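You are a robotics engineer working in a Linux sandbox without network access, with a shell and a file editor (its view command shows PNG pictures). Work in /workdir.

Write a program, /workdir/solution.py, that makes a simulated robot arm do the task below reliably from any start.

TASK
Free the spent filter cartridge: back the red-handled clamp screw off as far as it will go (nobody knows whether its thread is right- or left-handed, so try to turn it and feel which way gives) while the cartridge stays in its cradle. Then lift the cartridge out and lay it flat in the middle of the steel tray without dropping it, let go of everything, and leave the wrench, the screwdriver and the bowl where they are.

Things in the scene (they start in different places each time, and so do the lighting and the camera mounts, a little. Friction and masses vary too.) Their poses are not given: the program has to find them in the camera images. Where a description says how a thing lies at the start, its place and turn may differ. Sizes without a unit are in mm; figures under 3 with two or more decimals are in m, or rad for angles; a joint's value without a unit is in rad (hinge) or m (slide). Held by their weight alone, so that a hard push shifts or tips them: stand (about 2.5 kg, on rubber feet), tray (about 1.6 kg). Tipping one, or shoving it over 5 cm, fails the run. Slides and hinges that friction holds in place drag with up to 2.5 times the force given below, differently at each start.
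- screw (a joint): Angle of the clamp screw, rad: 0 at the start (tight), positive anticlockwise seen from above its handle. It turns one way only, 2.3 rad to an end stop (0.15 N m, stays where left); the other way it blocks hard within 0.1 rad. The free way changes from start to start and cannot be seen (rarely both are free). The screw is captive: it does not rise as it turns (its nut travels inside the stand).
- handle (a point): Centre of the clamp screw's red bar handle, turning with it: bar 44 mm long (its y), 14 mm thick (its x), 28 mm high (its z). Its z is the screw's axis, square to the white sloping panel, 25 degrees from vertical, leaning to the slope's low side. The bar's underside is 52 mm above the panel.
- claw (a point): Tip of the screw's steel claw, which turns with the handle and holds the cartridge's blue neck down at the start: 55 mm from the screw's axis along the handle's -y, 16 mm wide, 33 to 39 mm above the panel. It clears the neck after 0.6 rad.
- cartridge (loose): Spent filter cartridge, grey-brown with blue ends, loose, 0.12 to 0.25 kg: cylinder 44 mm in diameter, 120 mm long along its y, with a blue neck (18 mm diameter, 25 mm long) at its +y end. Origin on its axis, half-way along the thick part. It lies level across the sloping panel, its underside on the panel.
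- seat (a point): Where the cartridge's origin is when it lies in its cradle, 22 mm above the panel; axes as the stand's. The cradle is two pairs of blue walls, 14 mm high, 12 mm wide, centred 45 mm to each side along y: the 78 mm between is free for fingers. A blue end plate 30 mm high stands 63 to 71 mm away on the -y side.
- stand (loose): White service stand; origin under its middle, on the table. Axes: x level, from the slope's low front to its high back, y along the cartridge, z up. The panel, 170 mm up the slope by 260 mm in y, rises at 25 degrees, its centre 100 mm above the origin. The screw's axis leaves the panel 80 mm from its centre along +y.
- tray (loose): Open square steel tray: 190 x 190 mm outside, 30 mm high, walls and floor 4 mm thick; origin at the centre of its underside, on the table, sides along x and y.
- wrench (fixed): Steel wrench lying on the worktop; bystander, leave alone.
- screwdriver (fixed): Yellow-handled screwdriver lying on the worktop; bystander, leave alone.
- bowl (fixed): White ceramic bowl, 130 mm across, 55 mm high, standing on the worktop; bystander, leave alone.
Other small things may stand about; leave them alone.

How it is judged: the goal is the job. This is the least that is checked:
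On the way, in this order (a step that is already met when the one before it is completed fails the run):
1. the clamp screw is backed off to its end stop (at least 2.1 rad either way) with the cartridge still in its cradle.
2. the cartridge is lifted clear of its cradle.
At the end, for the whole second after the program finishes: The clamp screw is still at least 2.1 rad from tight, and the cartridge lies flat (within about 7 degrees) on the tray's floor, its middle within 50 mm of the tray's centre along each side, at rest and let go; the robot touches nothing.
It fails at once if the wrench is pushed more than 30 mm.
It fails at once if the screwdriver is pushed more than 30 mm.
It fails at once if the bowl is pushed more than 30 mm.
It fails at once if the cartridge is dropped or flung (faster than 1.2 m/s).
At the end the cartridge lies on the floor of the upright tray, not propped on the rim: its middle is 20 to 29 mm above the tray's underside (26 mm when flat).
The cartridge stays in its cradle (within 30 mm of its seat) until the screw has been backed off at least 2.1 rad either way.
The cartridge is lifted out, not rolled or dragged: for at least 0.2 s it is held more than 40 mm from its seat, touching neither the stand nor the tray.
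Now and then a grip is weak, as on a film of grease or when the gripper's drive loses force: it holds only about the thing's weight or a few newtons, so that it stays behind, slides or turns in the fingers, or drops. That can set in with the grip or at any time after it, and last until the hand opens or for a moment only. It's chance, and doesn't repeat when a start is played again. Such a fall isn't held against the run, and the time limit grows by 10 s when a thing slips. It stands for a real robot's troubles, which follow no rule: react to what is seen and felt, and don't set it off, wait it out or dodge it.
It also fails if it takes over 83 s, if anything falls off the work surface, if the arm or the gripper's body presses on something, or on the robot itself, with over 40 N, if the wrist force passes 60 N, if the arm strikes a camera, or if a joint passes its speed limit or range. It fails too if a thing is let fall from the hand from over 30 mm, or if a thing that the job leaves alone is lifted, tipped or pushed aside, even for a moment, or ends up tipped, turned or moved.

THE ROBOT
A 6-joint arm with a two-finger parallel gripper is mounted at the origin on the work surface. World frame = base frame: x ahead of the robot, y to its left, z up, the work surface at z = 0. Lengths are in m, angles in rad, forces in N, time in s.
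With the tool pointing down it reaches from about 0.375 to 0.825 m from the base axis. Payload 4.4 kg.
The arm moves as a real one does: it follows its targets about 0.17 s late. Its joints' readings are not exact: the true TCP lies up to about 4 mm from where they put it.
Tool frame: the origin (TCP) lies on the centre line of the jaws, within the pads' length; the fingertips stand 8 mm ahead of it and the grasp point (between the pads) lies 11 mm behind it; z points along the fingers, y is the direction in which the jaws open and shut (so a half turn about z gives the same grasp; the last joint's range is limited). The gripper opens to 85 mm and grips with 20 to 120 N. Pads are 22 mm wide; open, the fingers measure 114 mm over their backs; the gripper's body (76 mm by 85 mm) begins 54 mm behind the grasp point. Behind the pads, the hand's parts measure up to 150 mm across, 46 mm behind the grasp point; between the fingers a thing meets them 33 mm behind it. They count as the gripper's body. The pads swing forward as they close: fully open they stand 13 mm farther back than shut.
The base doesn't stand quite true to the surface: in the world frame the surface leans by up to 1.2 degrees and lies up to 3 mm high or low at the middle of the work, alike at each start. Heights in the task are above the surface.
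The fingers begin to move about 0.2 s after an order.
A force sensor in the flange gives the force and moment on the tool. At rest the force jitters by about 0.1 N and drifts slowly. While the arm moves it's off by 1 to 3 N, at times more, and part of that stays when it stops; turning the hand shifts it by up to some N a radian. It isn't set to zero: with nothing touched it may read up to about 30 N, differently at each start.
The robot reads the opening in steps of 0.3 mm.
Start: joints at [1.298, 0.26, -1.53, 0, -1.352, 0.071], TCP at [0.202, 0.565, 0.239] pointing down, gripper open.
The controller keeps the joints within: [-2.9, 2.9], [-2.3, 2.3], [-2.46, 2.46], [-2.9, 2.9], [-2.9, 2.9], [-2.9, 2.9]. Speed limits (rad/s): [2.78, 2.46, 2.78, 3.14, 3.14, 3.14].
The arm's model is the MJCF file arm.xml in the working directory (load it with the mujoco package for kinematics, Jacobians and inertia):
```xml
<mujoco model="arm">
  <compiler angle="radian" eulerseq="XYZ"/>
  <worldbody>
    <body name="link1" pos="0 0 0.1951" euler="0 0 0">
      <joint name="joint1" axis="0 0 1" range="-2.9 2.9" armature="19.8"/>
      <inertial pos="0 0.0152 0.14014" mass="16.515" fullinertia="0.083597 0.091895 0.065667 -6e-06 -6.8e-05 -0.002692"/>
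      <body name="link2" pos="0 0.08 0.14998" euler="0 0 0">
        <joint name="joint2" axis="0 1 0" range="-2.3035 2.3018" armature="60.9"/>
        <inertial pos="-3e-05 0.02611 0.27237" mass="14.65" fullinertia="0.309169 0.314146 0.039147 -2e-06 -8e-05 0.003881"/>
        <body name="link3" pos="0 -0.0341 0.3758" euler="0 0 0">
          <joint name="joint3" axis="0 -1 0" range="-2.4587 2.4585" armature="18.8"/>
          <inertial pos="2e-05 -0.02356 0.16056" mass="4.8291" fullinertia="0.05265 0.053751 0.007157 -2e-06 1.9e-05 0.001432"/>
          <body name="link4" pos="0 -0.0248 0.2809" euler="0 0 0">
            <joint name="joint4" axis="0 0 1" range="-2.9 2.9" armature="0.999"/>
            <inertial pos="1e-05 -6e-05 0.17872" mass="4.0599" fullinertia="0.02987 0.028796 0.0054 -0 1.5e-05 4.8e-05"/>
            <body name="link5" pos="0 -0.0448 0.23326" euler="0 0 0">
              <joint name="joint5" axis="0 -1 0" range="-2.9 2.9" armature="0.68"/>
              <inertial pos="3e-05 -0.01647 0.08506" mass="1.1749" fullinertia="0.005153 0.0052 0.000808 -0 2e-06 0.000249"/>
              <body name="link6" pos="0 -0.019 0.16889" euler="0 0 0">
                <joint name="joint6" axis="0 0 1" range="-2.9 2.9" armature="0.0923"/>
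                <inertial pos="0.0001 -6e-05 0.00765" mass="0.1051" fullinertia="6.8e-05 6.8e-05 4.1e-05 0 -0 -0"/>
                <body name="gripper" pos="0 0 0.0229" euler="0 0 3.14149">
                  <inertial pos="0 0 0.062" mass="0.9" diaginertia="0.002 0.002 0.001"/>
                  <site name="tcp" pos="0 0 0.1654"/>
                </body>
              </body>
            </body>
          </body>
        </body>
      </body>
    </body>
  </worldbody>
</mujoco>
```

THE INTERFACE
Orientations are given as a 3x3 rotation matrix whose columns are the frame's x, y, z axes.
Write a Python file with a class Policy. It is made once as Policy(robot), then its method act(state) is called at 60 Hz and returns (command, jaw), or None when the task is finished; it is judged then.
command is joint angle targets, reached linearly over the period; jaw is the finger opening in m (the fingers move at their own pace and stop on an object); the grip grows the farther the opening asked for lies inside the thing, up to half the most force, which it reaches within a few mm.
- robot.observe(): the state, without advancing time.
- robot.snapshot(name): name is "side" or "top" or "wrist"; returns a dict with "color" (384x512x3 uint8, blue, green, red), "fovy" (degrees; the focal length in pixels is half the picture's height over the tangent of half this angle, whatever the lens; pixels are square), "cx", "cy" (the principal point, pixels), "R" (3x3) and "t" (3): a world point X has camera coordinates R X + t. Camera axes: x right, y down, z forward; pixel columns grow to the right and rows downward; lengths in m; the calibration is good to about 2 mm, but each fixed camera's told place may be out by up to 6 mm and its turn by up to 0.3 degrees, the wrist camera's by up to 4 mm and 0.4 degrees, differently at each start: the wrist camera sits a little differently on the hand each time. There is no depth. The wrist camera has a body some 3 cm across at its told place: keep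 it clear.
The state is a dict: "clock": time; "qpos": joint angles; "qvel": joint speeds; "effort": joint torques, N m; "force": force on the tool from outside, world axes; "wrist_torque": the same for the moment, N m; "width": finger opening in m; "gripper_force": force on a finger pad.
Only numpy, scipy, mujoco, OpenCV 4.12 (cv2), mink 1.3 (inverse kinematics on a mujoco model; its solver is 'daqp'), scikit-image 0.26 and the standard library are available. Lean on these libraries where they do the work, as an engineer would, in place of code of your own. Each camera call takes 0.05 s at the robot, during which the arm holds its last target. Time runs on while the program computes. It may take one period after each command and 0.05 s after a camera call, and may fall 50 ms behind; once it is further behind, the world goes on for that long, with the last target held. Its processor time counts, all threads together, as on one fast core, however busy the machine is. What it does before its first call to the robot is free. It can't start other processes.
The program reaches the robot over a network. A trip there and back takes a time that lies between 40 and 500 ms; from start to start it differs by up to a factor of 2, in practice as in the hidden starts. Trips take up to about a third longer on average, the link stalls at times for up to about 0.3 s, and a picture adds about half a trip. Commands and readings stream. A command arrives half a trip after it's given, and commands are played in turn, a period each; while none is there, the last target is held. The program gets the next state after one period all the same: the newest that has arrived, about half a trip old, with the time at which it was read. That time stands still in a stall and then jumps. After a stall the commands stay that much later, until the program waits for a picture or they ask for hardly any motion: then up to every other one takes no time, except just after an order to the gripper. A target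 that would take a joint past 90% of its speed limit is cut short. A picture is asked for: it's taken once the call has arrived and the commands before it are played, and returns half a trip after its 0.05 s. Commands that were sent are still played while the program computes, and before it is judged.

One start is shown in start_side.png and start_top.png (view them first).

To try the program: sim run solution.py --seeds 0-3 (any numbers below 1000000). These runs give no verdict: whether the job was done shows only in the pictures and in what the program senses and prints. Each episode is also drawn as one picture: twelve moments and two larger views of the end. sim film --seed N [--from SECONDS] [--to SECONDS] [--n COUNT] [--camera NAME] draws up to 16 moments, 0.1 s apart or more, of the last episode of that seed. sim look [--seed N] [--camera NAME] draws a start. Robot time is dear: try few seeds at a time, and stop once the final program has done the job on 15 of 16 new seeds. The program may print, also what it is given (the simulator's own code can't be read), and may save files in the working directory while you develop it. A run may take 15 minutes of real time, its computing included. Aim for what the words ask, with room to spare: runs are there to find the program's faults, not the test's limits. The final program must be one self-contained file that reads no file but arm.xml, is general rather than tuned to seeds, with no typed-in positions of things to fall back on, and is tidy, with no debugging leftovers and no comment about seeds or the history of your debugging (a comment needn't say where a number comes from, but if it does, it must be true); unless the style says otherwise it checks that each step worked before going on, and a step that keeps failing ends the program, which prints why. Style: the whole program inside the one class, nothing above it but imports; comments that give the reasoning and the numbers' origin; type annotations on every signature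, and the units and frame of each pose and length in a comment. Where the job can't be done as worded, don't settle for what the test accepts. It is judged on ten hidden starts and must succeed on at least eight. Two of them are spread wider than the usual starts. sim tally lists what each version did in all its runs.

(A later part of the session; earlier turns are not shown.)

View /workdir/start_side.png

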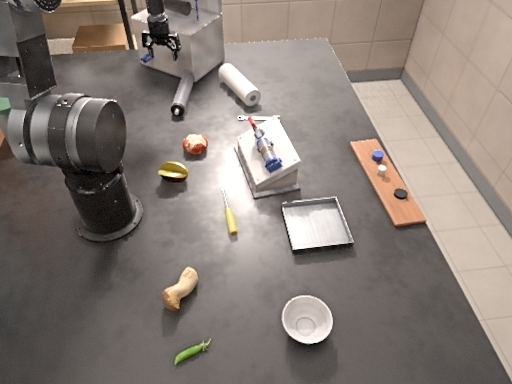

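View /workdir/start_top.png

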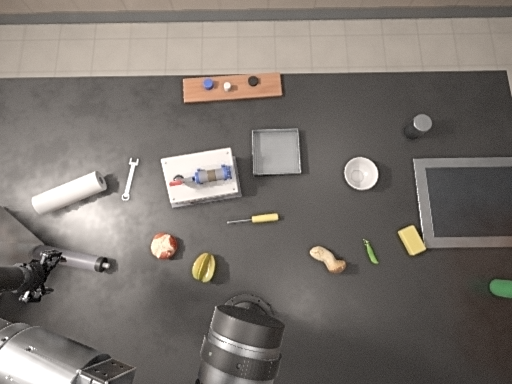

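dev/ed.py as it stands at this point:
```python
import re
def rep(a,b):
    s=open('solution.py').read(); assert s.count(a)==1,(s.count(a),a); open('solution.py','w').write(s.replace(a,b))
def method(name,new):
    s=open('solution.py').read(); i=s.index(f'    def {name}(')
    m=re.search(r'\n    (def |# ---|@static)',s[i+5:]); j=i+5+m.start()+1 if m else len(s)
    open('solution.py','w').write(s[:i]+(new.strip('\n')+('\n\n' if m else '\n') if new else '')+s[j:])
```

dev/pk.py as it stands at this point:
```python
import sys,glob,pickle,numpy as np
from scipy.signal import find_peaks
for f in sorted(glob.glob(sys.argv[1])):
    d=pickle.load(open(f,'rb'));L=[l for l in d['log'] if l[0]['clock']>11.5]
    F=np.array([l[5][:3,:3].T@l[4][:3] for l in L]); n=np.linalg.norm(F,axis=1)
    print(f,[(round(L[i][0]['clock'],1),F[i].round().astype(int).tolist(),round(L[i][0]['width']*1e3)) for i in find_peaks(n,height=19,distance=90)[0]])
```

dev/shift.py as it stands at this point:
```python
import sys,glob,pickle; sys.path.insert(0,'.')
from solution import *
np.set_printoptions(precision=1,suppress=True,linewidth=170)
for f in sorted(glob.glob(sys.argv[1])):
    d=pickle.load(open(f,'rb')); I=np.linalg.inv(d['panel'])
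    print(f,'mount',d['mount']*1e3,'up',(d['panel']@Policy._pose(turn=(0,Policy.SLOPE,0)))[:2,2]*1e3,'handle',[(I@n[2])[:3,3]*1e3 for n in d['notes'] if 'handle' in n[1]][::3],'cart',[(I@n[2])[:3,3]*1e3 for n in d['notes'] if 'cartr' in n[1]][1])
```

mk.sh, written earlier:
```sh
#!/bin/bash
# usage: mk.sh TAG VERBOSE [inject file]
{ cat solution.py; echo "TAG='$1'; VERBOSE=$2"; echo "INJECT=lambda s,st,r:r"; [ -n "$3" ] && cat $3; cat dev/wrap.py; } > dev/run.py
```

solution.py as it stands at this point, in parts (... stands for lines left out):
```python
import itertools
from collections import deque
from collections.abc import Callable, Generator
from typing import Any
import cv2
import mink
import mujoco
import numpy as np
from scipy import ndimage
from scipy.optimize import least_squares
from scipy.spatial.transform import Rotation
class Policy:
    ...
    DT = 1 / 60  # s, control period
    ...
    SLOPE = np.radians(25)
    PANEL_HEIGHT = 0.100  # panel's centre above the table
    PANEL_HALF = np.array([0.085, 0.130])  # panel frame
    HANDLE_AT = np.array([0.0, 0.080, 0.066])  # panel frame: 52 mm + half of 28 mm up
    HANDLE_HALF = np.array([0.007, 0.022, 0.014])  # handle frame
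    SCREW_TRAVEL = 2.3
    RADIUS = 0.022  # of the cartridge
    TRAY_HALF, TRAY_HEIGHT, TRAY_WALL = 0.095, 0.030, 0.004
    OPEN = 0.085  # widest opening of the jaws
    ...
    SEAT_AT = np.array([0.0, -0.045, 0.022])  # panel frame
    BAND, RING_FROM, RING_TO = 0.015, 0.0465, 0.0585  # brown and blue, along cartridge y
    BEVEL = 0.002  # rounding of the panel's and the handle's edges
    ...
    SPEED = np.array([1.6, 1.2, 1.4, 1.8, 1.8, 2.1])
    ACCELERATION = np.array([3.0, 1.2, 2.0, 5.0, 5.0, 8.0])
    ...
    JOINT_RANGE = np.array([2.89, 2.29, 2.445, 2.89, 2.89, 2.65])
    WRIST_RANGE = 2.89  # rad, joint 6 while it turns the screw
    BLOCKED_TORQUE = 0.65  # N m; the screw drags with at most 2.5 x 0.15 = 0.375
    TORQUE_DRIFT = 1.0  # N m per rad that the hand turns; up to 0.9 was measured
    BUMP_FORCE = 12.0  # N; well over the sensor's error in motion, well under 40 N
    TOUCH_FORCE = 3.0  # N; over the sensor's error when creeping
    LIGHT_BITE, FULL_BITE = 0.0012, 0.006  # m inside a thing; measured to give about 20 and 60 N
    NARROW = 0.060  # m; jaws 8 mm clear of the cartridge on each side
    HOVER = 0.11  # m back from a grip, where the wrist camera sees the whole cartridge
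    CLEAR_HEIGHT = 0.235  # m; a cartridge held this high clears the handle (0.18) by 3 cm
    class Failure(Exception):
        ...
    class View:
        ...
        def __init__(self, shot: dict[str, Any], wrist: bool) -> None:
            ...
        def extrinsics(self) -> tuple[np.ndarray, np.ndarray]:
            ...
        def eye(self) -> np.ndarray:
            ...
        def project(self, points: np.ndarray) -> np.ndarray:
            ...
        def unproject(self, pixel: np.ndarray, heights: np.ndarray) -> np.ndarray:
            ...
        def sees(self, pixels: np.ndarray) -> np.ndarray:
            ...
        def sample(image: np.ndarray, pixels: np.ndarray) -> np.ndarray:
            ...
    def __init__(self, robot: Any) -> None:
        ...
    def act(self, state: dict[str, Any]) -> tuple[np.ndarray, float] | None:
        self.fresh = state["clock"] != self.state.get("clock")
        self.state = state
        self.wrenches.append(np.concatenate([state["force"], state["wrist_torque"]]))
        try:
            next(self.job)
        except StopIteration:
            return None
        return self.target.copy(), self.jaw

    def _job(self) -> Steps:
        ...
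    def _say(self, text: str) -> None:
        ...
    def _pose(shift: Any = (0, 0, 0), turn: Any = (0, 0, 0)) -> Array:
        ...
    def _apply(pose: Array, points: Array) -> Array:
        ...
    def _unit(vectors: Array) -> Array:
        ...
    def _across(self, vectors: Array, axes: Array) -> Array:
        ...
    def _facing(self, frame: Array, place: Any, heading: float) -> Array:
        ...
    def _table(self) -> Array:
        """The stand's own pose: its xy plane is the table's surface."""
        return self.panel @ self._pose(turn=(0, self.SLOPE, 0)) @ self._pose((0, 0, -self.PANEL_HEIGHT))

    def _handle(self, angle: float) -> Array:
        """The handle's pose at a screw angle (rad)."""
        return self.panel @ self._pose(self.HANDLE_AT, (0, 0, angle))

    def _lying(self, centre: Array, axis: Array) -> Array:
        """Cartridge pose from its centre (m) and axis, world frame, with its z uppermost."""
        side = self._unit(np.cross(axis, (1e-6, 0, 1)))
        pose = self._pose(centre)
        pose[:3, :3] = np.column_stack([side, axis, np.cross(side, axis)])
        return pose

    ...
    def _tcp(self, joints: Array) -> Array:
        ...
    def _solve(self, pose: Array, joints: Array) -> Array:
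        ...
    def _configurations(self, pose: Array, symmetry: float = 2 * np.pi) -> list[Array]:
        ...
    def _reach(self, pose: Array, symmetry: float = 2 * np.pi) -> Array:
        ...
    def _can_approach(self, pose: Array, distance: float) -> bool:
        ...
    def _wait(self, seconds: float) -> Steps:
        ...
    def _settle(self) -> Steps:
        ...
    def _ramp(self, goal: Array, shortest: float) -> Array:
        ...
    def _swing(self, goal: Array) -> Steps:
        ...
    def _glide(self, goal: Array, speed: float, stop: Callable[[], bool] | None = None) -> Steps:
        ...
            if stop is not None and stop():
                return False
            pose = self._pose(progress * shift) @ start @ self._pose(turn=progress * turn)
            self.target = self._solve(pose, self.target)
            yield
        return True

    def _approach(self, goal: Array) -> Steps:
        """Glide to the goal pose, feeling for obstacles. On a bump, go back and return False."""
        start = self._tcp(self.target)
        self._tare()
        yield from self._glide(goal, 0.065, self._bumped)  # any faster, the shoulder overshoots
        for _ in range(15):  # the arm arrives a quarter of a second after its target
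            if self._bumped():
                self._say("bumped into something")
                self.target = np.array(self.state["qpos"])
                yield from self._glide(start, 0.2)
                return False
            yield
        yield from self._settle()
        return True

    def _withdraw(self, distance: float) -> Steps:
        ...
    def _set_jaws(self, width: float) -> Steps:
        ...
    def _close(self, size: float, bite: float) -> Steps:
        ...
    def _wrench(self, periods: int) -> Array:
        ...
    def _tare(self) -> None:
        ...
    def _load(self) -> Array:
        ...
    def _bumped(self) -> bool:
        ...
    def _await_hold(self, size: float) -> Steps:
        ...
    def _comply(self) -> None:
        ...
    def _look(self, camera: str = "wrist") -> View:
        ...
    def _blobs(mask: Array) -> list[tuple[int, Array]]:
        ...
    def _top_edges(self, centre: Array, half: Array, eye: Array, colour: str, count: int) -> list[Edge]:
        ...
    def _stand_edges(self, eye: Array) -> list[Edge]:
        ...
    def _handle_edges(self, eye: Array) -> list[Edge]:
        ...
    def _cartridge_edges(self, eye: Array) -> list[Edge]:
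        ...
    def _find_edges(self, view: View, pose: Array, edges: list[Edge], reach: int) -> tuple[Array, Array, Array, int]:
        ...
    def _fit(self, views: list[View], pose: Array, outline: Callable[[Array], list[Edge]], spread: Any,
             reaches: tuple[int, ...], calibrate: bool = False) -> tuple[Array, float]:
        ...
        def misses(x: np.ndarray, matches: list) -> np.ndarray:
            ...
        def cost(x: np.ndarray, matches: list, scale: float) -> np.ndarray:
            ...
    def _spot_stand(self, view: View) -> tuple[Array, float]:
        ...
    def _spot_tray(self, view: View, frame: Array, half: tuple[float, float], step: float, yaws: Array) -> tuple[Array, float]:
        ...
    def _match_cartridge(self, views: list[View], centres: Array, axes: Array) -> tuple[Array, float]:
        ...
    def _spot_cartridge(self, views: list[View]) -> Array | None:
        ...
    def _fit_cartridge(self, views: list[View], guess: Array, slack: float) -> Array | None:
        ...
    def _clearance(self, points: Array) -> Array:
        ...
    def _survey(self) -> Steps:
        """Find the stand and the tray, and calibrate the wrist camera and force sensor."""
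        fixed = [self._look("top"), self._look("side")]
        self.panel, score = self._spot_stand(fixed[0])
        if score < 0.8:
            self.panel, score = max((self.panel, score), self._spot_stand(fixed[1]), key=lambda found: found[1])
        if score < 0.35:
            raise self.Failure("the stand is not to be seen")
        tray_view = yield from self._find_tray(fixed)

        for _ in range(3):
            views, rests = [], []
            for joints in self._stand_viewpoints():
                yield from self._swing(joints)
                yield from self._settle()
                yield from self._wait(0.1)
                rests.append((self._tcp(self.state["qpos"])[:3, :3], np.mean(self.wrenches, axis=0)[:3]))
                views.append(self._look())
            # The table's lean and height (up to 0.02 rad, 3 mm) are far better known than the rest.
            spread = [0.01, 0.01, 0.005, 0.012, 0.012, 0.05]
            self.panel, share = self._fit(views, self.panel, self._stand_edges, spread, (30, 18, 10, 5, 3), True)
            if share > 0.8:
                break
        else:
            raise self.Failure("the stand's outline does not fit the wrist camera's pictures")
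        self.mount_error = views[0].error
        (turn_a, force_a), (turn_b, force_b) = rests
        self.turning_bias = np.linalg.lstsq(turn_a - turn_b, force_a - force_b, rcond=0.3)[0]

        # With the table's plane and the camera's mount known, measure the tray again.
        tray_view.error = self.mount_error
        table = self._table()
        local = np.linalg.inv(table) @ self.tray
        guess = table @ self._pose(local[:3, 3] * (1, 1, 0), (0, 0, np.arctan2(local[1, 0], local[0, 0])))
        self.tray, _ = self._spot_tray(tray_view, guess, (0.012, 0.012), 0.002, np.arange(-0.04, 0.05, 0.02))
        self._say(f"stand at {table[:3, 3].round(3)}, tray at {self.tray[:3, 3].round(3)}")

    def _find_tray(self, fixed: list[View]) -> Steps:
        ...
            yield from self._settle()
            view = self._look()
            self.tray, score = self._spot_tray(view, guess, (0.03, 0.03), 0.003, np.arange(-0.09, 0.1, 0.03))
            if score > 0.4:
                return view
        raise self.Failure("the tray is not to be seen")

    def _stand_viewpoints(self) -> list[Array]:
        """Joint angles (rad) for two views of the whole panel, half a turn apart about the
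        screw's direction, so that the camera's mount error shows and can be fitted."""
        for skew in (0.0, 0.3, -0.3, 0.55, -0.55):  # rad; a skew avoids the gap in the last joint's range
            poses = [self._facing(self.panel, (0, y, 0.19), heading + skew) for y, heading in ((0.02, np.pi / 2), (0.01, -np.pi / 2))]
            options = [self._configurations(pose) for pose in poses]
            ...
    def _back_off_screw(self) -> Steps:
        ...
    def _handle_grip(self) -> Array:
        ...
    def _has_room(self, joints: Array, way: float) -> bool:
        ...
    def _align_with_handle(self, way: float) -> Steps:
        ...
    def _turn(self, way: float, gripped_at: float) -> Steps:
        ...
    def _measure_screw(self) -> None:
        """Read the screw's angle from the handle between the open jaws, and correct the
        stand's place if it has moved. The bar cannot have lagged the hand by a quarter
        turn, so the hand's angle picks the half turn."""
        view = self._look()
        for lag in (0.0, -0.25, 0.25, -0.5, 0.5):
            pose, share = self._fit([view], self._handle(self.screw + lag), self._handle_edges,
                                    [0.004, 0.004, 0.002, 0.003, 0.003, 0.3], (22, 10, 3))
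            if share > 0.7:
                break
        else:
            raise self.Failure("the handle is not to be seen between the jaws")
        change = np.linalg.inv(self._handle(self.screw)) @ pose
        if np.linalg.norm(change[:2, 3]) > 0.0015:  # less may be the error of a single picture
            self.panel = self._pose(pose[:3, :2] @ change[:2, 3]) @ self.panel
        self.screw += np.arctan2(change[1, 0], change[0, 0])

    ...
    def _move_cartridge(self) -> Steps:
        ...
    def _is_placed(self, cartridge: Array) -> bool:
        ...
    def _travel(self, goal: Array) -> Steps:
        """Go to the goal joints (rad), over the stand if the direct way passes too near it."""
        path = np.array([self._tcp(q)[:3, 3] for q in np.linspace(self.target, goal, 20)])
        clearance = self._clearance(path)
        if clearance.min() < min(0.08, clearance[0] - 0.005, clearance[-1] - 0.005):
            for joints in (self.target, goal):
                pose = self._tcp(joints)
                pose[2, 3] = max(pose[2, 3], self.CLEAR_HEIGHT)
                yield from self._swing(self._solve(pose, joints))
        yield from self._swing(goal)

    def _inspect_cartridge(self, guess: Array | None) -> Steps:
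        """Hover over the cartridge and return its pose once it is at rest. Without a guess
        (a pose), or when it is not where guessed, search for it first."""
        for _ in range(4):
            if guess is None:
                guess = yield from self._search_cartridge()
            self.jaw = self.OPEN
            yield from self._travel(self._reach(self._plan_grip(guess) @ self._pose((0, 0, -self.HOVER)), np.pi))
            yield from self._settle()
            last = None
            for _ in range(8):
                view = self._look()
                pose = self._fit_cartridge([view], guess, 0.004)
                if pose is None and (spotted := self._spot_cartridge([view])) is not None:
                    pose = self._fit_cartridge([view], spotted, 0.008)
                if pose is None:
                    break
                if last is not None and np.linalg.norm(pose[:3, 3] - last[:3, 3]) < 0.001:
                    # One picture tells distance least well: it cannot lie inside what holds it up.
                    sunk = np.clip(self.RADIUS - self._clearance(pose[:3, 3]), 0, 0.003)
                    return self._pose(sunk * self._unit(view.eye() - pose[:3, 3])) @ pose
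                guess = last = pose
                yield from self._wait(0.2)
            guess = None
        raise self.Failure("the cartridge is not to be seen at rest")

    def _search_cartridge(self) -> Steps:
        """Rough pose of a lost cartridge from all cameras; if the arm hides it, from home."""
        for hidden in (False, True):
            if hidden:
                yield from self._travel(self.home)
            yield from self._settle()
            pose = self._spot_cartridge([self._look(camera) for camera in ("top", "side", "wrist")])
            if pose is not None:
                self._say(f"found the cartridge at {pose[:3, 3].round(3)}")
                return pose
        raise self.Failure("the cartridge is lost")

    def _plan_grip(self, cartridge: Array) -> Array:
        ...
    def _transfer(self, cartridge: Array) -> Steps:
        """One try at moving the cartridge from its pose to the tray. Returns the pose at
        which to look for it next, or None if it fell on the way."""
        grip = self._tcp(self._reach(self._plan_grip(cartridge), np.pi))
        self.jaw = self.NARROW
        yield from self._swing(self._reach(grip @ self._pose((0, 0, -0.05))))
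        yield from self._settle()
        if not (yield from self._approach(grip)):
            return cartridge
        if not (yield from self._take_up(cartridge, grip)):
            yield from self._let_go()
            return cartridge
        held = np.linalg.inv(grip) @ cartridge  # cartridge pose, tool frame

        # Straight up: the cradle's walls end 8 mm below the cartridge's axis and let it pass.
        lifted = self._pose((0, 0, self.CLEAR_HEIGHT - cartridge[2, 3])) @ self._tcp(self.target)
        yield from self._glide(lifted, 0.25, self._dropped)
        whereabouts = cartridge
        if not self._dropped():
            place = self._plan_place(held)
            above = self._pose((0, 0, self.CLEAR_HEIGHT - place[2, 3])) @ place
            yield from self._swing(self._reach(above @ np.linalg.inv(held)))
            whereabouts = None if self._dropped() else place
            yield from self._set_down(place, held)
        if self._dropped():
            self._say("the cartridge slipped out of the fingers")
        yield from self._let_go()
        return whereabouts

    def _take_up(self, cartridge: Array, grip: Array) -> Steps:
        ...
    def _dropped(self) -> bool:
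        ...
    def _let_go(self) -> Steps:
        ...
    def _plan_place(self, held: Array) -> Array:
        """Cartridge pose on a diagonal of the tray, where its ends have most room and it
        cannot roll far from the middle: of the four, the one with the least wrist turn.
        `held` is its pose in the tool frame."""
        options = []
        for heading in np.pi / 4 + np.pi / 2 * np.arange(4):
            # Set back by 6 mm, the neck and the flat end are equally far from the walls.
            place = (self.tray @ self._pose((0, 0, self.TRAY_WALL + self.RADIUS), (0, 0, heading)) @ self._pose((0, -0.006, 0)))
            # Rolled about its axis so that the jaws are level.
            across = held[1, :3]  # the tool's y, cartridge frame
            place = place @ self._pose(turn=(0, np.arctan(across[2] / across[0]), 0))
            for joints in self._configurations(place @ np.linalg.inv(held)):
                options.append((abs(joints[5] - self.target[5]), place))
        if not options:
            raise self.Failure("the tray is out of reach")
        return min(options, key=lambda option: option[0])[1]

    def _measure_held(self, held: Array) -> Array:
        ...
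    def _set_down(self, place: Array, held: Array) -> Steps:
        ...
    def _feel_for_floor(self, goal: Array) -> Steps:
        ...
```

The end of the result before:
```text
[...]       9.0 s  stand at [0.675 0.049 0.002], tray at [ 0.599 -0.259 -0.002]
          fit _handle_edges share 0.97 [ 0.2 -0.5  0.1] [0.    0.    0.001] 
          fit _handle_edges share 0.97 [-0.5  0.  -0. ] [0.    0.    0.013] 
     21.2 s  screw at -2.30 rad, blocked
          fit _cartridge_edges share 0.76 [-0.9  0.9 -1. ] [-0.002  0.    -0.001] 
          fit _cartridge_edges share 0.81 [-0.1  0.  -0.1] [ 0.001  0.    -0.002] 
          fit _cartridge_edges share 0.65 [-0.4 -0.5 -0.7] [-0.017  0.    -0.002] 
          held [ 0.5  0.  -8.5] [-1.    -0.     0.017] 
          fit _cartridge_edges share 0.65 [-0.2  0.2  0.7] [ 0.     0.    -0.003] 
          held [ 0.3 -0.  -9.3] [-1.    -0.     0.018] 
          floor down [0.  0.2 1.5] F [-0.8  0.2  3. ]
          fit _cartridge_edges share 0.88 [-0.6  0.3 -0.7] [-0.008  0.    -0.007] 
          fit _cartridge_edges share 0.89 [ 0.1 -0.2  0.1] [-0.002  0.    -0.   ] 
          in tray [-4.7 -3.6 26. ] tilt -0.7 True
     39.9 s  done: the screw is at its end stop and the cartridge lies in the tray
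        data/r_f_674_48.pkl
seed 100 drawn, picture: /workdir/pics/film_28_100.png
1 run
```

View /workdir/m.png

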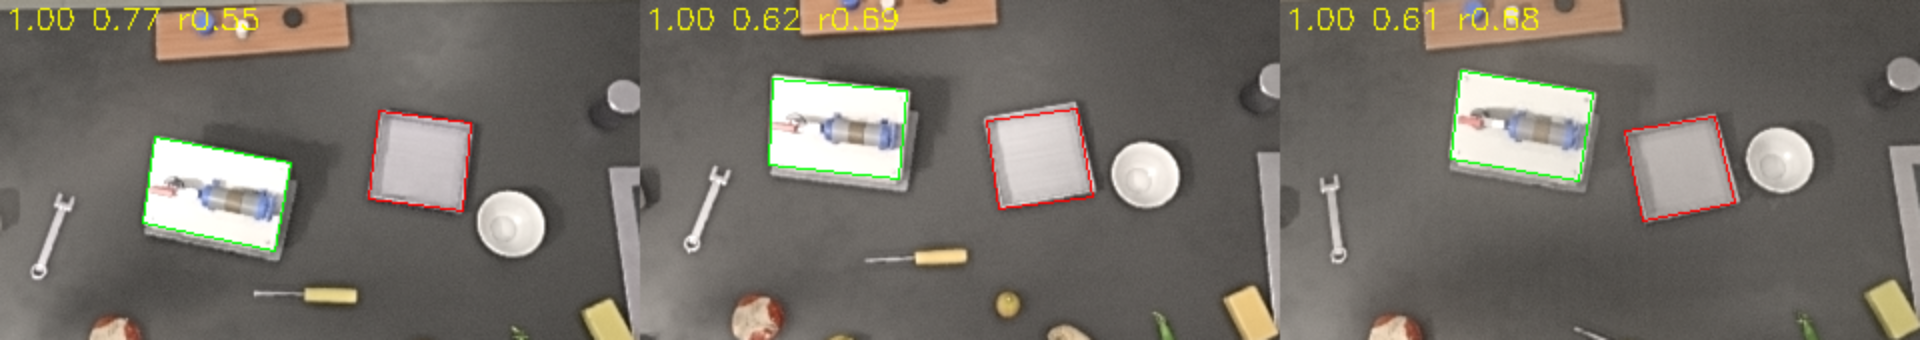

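```bash
cd /workdir; cat > /tmp/e.py <<'E'
import sys; sys.path.insert(0,'dev')
from ed import *
rep('''        for _ in range(3):
            views, rests = [], []
            for joints in self._stand_viewpoints():
''','''        # Glare can hide the handle's edges: then look from other sides and ask for less.
        for skew, enough in ((0.0, 0.8), (0.5, 0.75), (-0.5, 0.65)):
            views, rests = [], []
            for joints in self._stand_viewpoints(skew):
''')
rep("            if share > 0.8:\n","            if share > enough:\n")
method('_stand_viewpoints','''
    def _stand_viewpoints(self, skew: float) -> list[Array]:
        """Joint angles (rad) for two views of the whole panel, half a turn apart about the
        screw's direction, so that the camera's mount error shows and can be fitted. They
        are as near `skew` rad from square on the panel as the arm's ranges allow."""
        for height, turn in itertools.product((0.19, 0.24), sorted(np.linspace(-0.6, 0.6, 7), key=lambda a: abs(a - skew))):
            poses = [self._facing(self.panel, (0, 0.015, height), turn + heading) for heading in (np.pi / 2, -np.pi / 2)]
            options = [self._configurations(pose) for pose in poses]
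            if all(options):
                # The view nearer mid-range comes last: the handle is gripped from there.
                return sorted((found[0] for found in options), key=lambda q: -abs(q[5]))
        raise self.Failure("the stand is out of reach")
''')
rep('''            raise self.Failure("the handle is not to be seen between the jaws")
''','''            self._say("the handle's outline is unclear: going by the hand's angle")
            return
''')
E
python /tmp/e.py; cat > dev/off4.py <<'E'
import sys; sys.path.insert(0,'.')
from solution import *
import collections
rng=np.random.default_rng(0);P=Policy(None); res=collections.Counter()
for k in range(300):
    x,y,yaw=rng.uniform(.45,.74),rng.uniform(-.33,.25),rng.uniform(-.8,.8)
    P.panel=P._pose((x,y,.1),(0,0,yaw))@P._pose(turn=(0,-P.SLOPE,0))
    P.tray=P._pose((rng.uniform(.45,.76),y-np.sign(y)*rng.uniform(.3,.42),0),(0,0,rng.uniform(0,1.5))); P.screw=0; P.target=np.zeros(6); st='tray'
    try:
        b=np.arctan2(P.tray[1,3],P.tray[0,3]); P._reach(P._facing(P._pose(P.tray[:3,3]),(0,0,.3),b)@P._pose((-.04,0,0)))
        st='view'; P.target=P._stand_viewpoints(0)[1]; st='handle'; g=P._handle_grip(); P.target=P._reach(g,np.pi); q5=P.target[4]; lean=np.degrees(np.arccos(np.clip(-g[:3,2]@P.panel[:3,2],-1,1)))
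        P.screw=2.3; c=P.panel@P._pose(P.SEAT_AT); st='grip'; g=P._plan_grip(c); P.target=P._reach(g@P._pose((0,0,-.11)),np.pi); g=P._tcp(P._reach(g,np.pi)); P.target=P._reach(g@P._pose((0,0,-.05))); held=np.linalg.inv(g)@c
        st='lift'
        for h in np.linspace(0,.115,8):
            P.target=P._solve(P._pose((0,0,h))@g,P.target); assert np.all(np.abs(P.target)<[2.9,2.3,2.452,2.9,2.9,2.88]),P.target
        st='place'; pl=P._plan_place(held); q=P._reach(P._pose((0,0,.235-pl[2,3]))@pl@np.linalg.inv(held)); d6=abs(q[5]-P.target[5])
        path=np.array([P._apply(P._tcp(u)@held,np.array([[0,y_,0] for y_ in(-.06,0,.06,.085)])) for u in np.linspace(P.target,q,15)]); cl=P._clearance(path).min()-.022
        assert cl>.015,cl
        res['ok' if lean<.1 else 'lean']+=1
        if d6>2 or abs(q5)<.45: print('note',round(d6,2),round(q5,2))
    except (P.Failure,AssertionError) as e:
        res[st]+=1; print(st,'x %.2f y %.2f r %.3f yaw %.2f'%(x,y,np.hypot(x,y),yaw),'tray r %.2f'%np.hypot(*P.tray[:2,3]),e)
print(res)
E
python dev/off4.py
cat > /tmp/inj.py <<'E'
def _hg(self):
    return self._facing(self.panel @ self._pose(self.HANDLE_AT, (0, np.radians(4), 0)), (0, 0, -0.001), self.screw + np.pi / 2)
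Policy._handle_grip=_hg
_pp=Policy._plan_place; _S={}
def _pp2(self,held):
    p=_pp(self,held)
    if 'p' in _S: return p
    _S['p']=1; l=np.linalg.inv(self.tray)@p
    l=self._pose(turn=(0,0,np.pi/4))@l; l[:2,3]=0; l[:3,3]+=.066*np.cross(l[:3,1],[0,0,1])-.012*l[:3,1]; return self.tray@l
Policy._plan_place=_pp2
def INJECT(s,st,r):
    if 'p' in _S and 't' not in _S and s._tcp(s.target)[2,3]<.075: _S['t']=st['clock']
    if 't' in _S and st['clock']<_S['t']+.3: return r[0],.052
    return r
E
dev/mk.sh g 0 /tmp/inj.py; sim run dev/run.py --seeds 16; python dev/pk.py 'data/r_g*'; python dev/shift.py 'data/r_g*'
```

```text
Counter({'ok': 287, 'lean': 13})
seed 16: ran (30.41 s, 0.76 s of it while the program computed)
  peaks (forces smoothed over 0.04 s; joint_speed as a share of its limit): {'wrist_N': 31.7, 'joint_speed': 0.66}
  printed:
      8.4 s  stand at [ 0.507 -0.135  0.   ], tray at [0.666 0.187 0.006]
     19.9 s  screw at +2.30 rad, blocked
     28.9 s  giving up: the tool cannot reach [0.669 0.253 0.226]
        data/r_g_505_-140.pkl
seed 16 drawn, picture: /workdir/pics/film_29_16.png
1 run
data/r_g_505_-140.pkl [(14.0, [0, 8, -32], 13), (16.1, [-5, 9, -19], 13), (27.7, [-9, -4, -26], 43)]
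data/r_g_505_-140.pkl mount [-2.   1.6  0.4 -2.8  3.7  1.7] up [ -1.5 -15.3] handle [array([ 2.3, 82.6, 66. ])] cart [  1.9 -42.   20. ]
```

```bash
cd /workdir; cat > /tmp/e.py <<'E'
import sys; sys.path.insert(0,'dev')
from ed import *
rep('''            for joints in self._configurations(place @ np.linalg.inv(held)):
                options.append((abs(joints[5] - self.target[5]), place))
''','''            if self._configurations(place @ np.linalg.inv(held)):
                for joints in self._configurations(self._raised(place) @ np.linalg.inv(held)):
                    options.append((abs(joints[5] - self.target[5]), place))
''')
rep('''            above = self._pose((0, 0, self.CLEAR_HEIGHT - place[2, 3])) @ place
            yield from self._swing(self._reach(above @ np.linalg.inv(held)))
''','''            yield from self._swing(self._reach(self._raised(place) @ np.linalg.inv(held)))
''')
rep('''        lifted = self._pose((0, 0, self.CLEAR_HEIGHT - cartridge[2, 3])) @ self._tcp(self.target)
''','''        lifted = self._raised(self._tcp(self.target) @ held) @ np.linalg.inv(held)
''')
rep('''                pose = self._tcp(joints)
                pose[2, 3] = max(pose[2, 3], self.CLEAR_HEIGHT)
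                yield from self._swing(self._solve(pose, joints))
''','''                yield from self._swing(self._solve(self._raised(self._tcp(joints)), joints))
''')
rep('''    def _lying(''','''    def _raised(self, pose: Array) -> Array:
        """The pose moved straight up to the clear height, if it is lower."""
        return self._pose((0, 0, max(self.CLEAR_HEIGHT - pose[2, 3], 0))) @ pose

    def _lying(''')
rep("        return self.target.copy(), self.jaw\n","        limits = np.append(self.JOINT_RANGE[:5] + 0.005, self.WRIST_RANGE)\n        return np.clip(self.target, -limits, limits), self.jaw\n")
E
python /tmp/e.py
cat > /tmp/inj.py <<'E'
_pp=Policy._plan_place; _S={}
def _pp2(self,held):
    p=_pp(self,held)
    if 'p' in _S: return p
    _S['p']=1; l=np.linalg.inv(self.tray)@p
    l=self._pose(turn=(0,0,np.pi/4*np.sign(self.target[5])))@l; l[:2,3]=0; l[:3,3]+=SIDE*np.cross(l[:3,1],[0,0,1])-.012*l[:3,1]; return self.tray@l
Policy._plan_place=_pp2
def INJECT(s,st,r):
    if 'p' in _S and 't' not in _S and s._tcp(s.target)[2,3]<.10: _S['t']=st['clock']
    if 't' in _S and st['clock']<_S['t']+.3: return r[0],.052
    return r
SIDE=.066
E
dev/mk.sh h 0 /tmp/inj.py; sim run dev/run.py --seeds 16; python dev/pk.py 'data/r_h*'
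```

```text
seed 16: stopped at 37.10 s: the force at the wrist passed 60 N (37.1 s, 0.66 s of it while the program computed)
  peaks (forces smoothed over 0.04 s; joint_speed as a share of its limit): {'wrist_N': 60.58, 'joint_speed': 0.66}
  printed:
      8.4 s  stand at [ 0.507 -0.135  0.   ], tray at [0.666 0.187 0.006]
     19.9 s  screw at +2.30 rad, blocked
     32.3 s  the cartridge slipped out of the fingers
          in tray [64.4  1.2 26. ] tilt -0.5 False
     37.0 s  bumped into something
seed 16 drawn, picture: /workdir/pics/film_30_16.png
1 run
```

```bash
cd /workdir; sim film --seed 16 --from 35 --to 37.1 --n 6 --camera wrist; python - <<'E'
from solution import *
np.set_printoptions(precision=3,suppress=True)
P=Policy(None);P.panel=P._pose((.5,-.13,.1))@P._pose(turn=(0,-P.SLOPE,0));P.tray=P._pose((.666,.187,0))
for x in(.069,.0644,.058,.05,.04):
    try: print(x,(np.linalg.inv(P.tray@P._pose((x,0,.026)))@P._plan_grip(P.tray@P._pose((x,0,.026))))[:3,2:].T)
    except Exception as e: print(e)
E
```

View /workdir/pics/part_0_16.png

```text
picture: /workdir/pics/part_1_16.png
0.069 [[ 0.087 -0.    -0.996]
 [ 0.001  0.    -0.009]]
0.0644 [[ 0.174 -0.    -0.985]
 [ 0.002  0.    -0.009]]
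0.058 [[ 0.    -0.    -1.   ]
 [ 0.     0.    -0.009]]
0.05 [[-0.174 -0.    -0.985]
 [-0.002  0.    -0.009]]
0.04 [[ 0.    -0.    -1.   ]
 [ 0.     0.    -0.009]]
```

```text
The path /workdir/pics/part_0_16.png does not exist. Please provide a valid path.
```

```bash
cd /workdir; cat > /tmp/e.py <<'E'
import sys; sys.path.insert(0,'dev')
from ed import *
method('_plan_grip','''
    def _hand_clearance(self, grips: list[Array]) -> Array:
        """For each tool pose, how near (m) the hand comes to the table, the stand or the tray
        while its jaws close from NARROW onto the cartridge."""
        # Sections of fingers, knuckles, body and camera: half x, outer y, z (m, tool frame).
        sections = [(0.011, 0.039, 0.005), (0.011, 0.040, -0.002), (0.011, 0.042, -0.010), (0.011, 0.045, -0.020),
                    (0.015, 0.055, -0.040), (0.020, 0.075, -0.057), (0.038, 0.043, -0.065), (0.080, 0.028, -0.125)]
        # Six points across each finger: too close for a tray wall to pass between them.
        hand = np.array([(a * x, b * y, z) for x, outer, z in sections for y in np.linspace(self.RADIUS, outer, 6 if z > -0.015 else 2)
                         for a in (-1, 1) for b in (-1, 1)])
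        return self._clearance(np.array([self._apply(grip, hand) for grip in grips])).min(axis=1)

    def _plan_grip(self, cartridge: Array) -> Array:
        """Tool pose across the cartridge that keeps the hand clear of what is around it:
        as deep, as central and as upright as that allows."""
        grips, costs = [], []
        # The roll is about the cartridge's axis, the shift along it; the depth is the TCP's
        # beyond that axis, and at this opening the fingertips reach 5 mm farther.
        for roll, shift, depth in itertools.product(np.radians(np.arange(-45, 46, 5)), (0, -0.015, 0.015, -0.03, 0.03),
                                                    (0.009, 0.005, 0.001, -0.002)):
            grips.append(self._facing(cartridge @ self._pose(turn=(0, roll, 0)), (0, shift, -depth), np.pi / 2))
            costs.append(0.001 * abs(roll) + 0.1 * abs(shift) - 0.6 * depth)  # in m of clearance
        clearances = self._hand_clearance(grips)
        for index in np.argsort(costs - np.minimum(clearances, 0.007)):
            if clearances[index] > 0.0015 and self._can_approach(grips[index], self.HOVER):
                return grips[index]
        raise self.Failure("the cartridge lies where the hand cannot grip it")
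''')
rep('''    def _approach(self, goal: Array) -> Steps:
        """Glide to the goal pose, feeling for obstacles. On a bump, go back and return False."""
''','''    def _approach(self, goal: Array, speed: float = 0.065) -> Steps:
        """Glide to the goal pose, feeling for obstacles. On a bump, go back and return False.
        At a higher peak speed (m/s) than the default the shoulder overshoots."""
''')
rep("self._glide(goal, 0.065, self._bumped)  # any faster, the shoulder overshoots","self._glide(goal, speed, self._bumped)")
rep('''        yield from self._swing(self._reach(grip @ self._pose((0, 0, -0.05))))
        yield from self._settle()
        if not (yield from self._approach(grip)):
''','''        tight = self._hand_clearance([grip])[0] < 0.005  # a touch is then likely, so it must be a slow one
        yield from self._swing(self._reach(grip @ self._pose((0, 0, -0.035 if tight else -0.05))))
        yield from self._settle()
        if not (yield from (self._approach(grip, 0.018) if tight else self._approach(grip))):
''')
rep('''            yield from self._travel(self._reach(self._plan_grip(guess) @ self._pose((0, 0, -self.HOVER)), np.pi))
''','''            yield from self._travel(self._viewpoint(guess))
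''')
rep('''    def _search_cartridge(''','''    def _viewpoint(self, cartridge: Array) -> Array:
        """Joint angles (rad) for a look at the cartridge (a pose): along the way it would be
        gripped, or from straight above if it seems to offer no grip."""
        try:
            return self._reach(self._plan_grip(cartridge) @ self._pose((0, 0, -self.HOVER)), np.pi)
        except self.Failure:
            return self._reach(self._facing(self._lying(cartridge[:3, 3], cartridge[:3, 1]), (0, 0, self.HOVER), np.pi / 2), np.pi)

    def _search_cartridge(''')
E
python /tmp/e.py; python - <<'E'
from solution import *
import time
np.set_printoptions(precision=3,suppress=True)
P=Policy(None);P.panel=P._pose((.5,-.13,.1))@P._pose(turn=(0,-P.SLOPE,0));P.tray=P._pose((.666,.187,0))
for c in [P.tray@P._pose((x,0,.026)) for x in(.069,.0644,.058,.05,.04,-.069)]+[P.panel@P._pose(P.SEAT_AT+[-.001,0,z]) for z in(0,-.002)]:
    try: t=time.time();g=P._plan_grip(c);print((np.linalg.inv(c)@g)[:3,2:].T.ravel(),P._hand_clearance([g]),time.time()-t)
    except Exception as e: print(e)
E
dev/mk.sh h 0 /tmp/inj.py; sim run dev/run.py --seeds 16; python dev/pk.py 'data/r_h*'
```

```text
[ 0.423 -0.    -0.906 -0.001  0.     0.002] [0.003] 0.6827573776245117
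[ 0.423 -0.    -0.906 -0.001  0.     0.002] [0.003] 0.14740371704101562
[ 0.342 -0.    -0.94  -0.001  0.     0.002] [0.005] 0.14998865127563477
[ 0.342 -0.    -0.94  -0.001  0.     0.002] [0.006] 0.1554563045501709
[ 0.    -0.    -1.     0.     0.    -0.009] [0.008] 0.13392233848571777
[-0.423 -0.    -0.906  0.001  0.     0.002] [0.003] 0.13219237327575684
[ 0.    -0.    -1.     0.     0.    -0.009] [0.008] 0.12439107894897461
[ 0.    -0.    -1.     0.     0.    -0.009] [0.006] 0.1275615692138672
seed 16: ran (55.64 s, 0.58 s of it while the program computed)
  peaks (forces smoothed over 0.04 s; joint_speed as a share of its limit): {'wrist_N': 26.83, 'joint_speed': 0.66}
  printed:
      8.0 s  stand at [ 0.507 -0.135  0.   ], tray at [0.666 0.187 0.006]
     19.4 s  screw at +2.30 rad, blocked
     31.9 s  the cartridge slipped out of the fingers
          in tray [64.9  7.9 26. ] tilt -0.5 False
          held [-0.3  0.   1.6] [ 1.     0.    -0.014] 
          held [-0.4  0.   2. ] [ 1.     0.    -0.009] 
          floor down [-0.5 -0.3  0.4] F [-0.5 -0.3  3.9]
          in tray [-4.7 -4.9 25.9] tilt -1.2 True
     54.0 s  done: the screw is at its end stop and the cartridge lies in the tray
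        data/r_h_507_-137.pkl
seed 16 drawn, picture: /workdir/pics/film_31_16.png
1 run
data/r_h_507_-137.pkl [(18.6, [-10, 11, -18], 13), (27.3, [-8, -4, -26], 43)]
```

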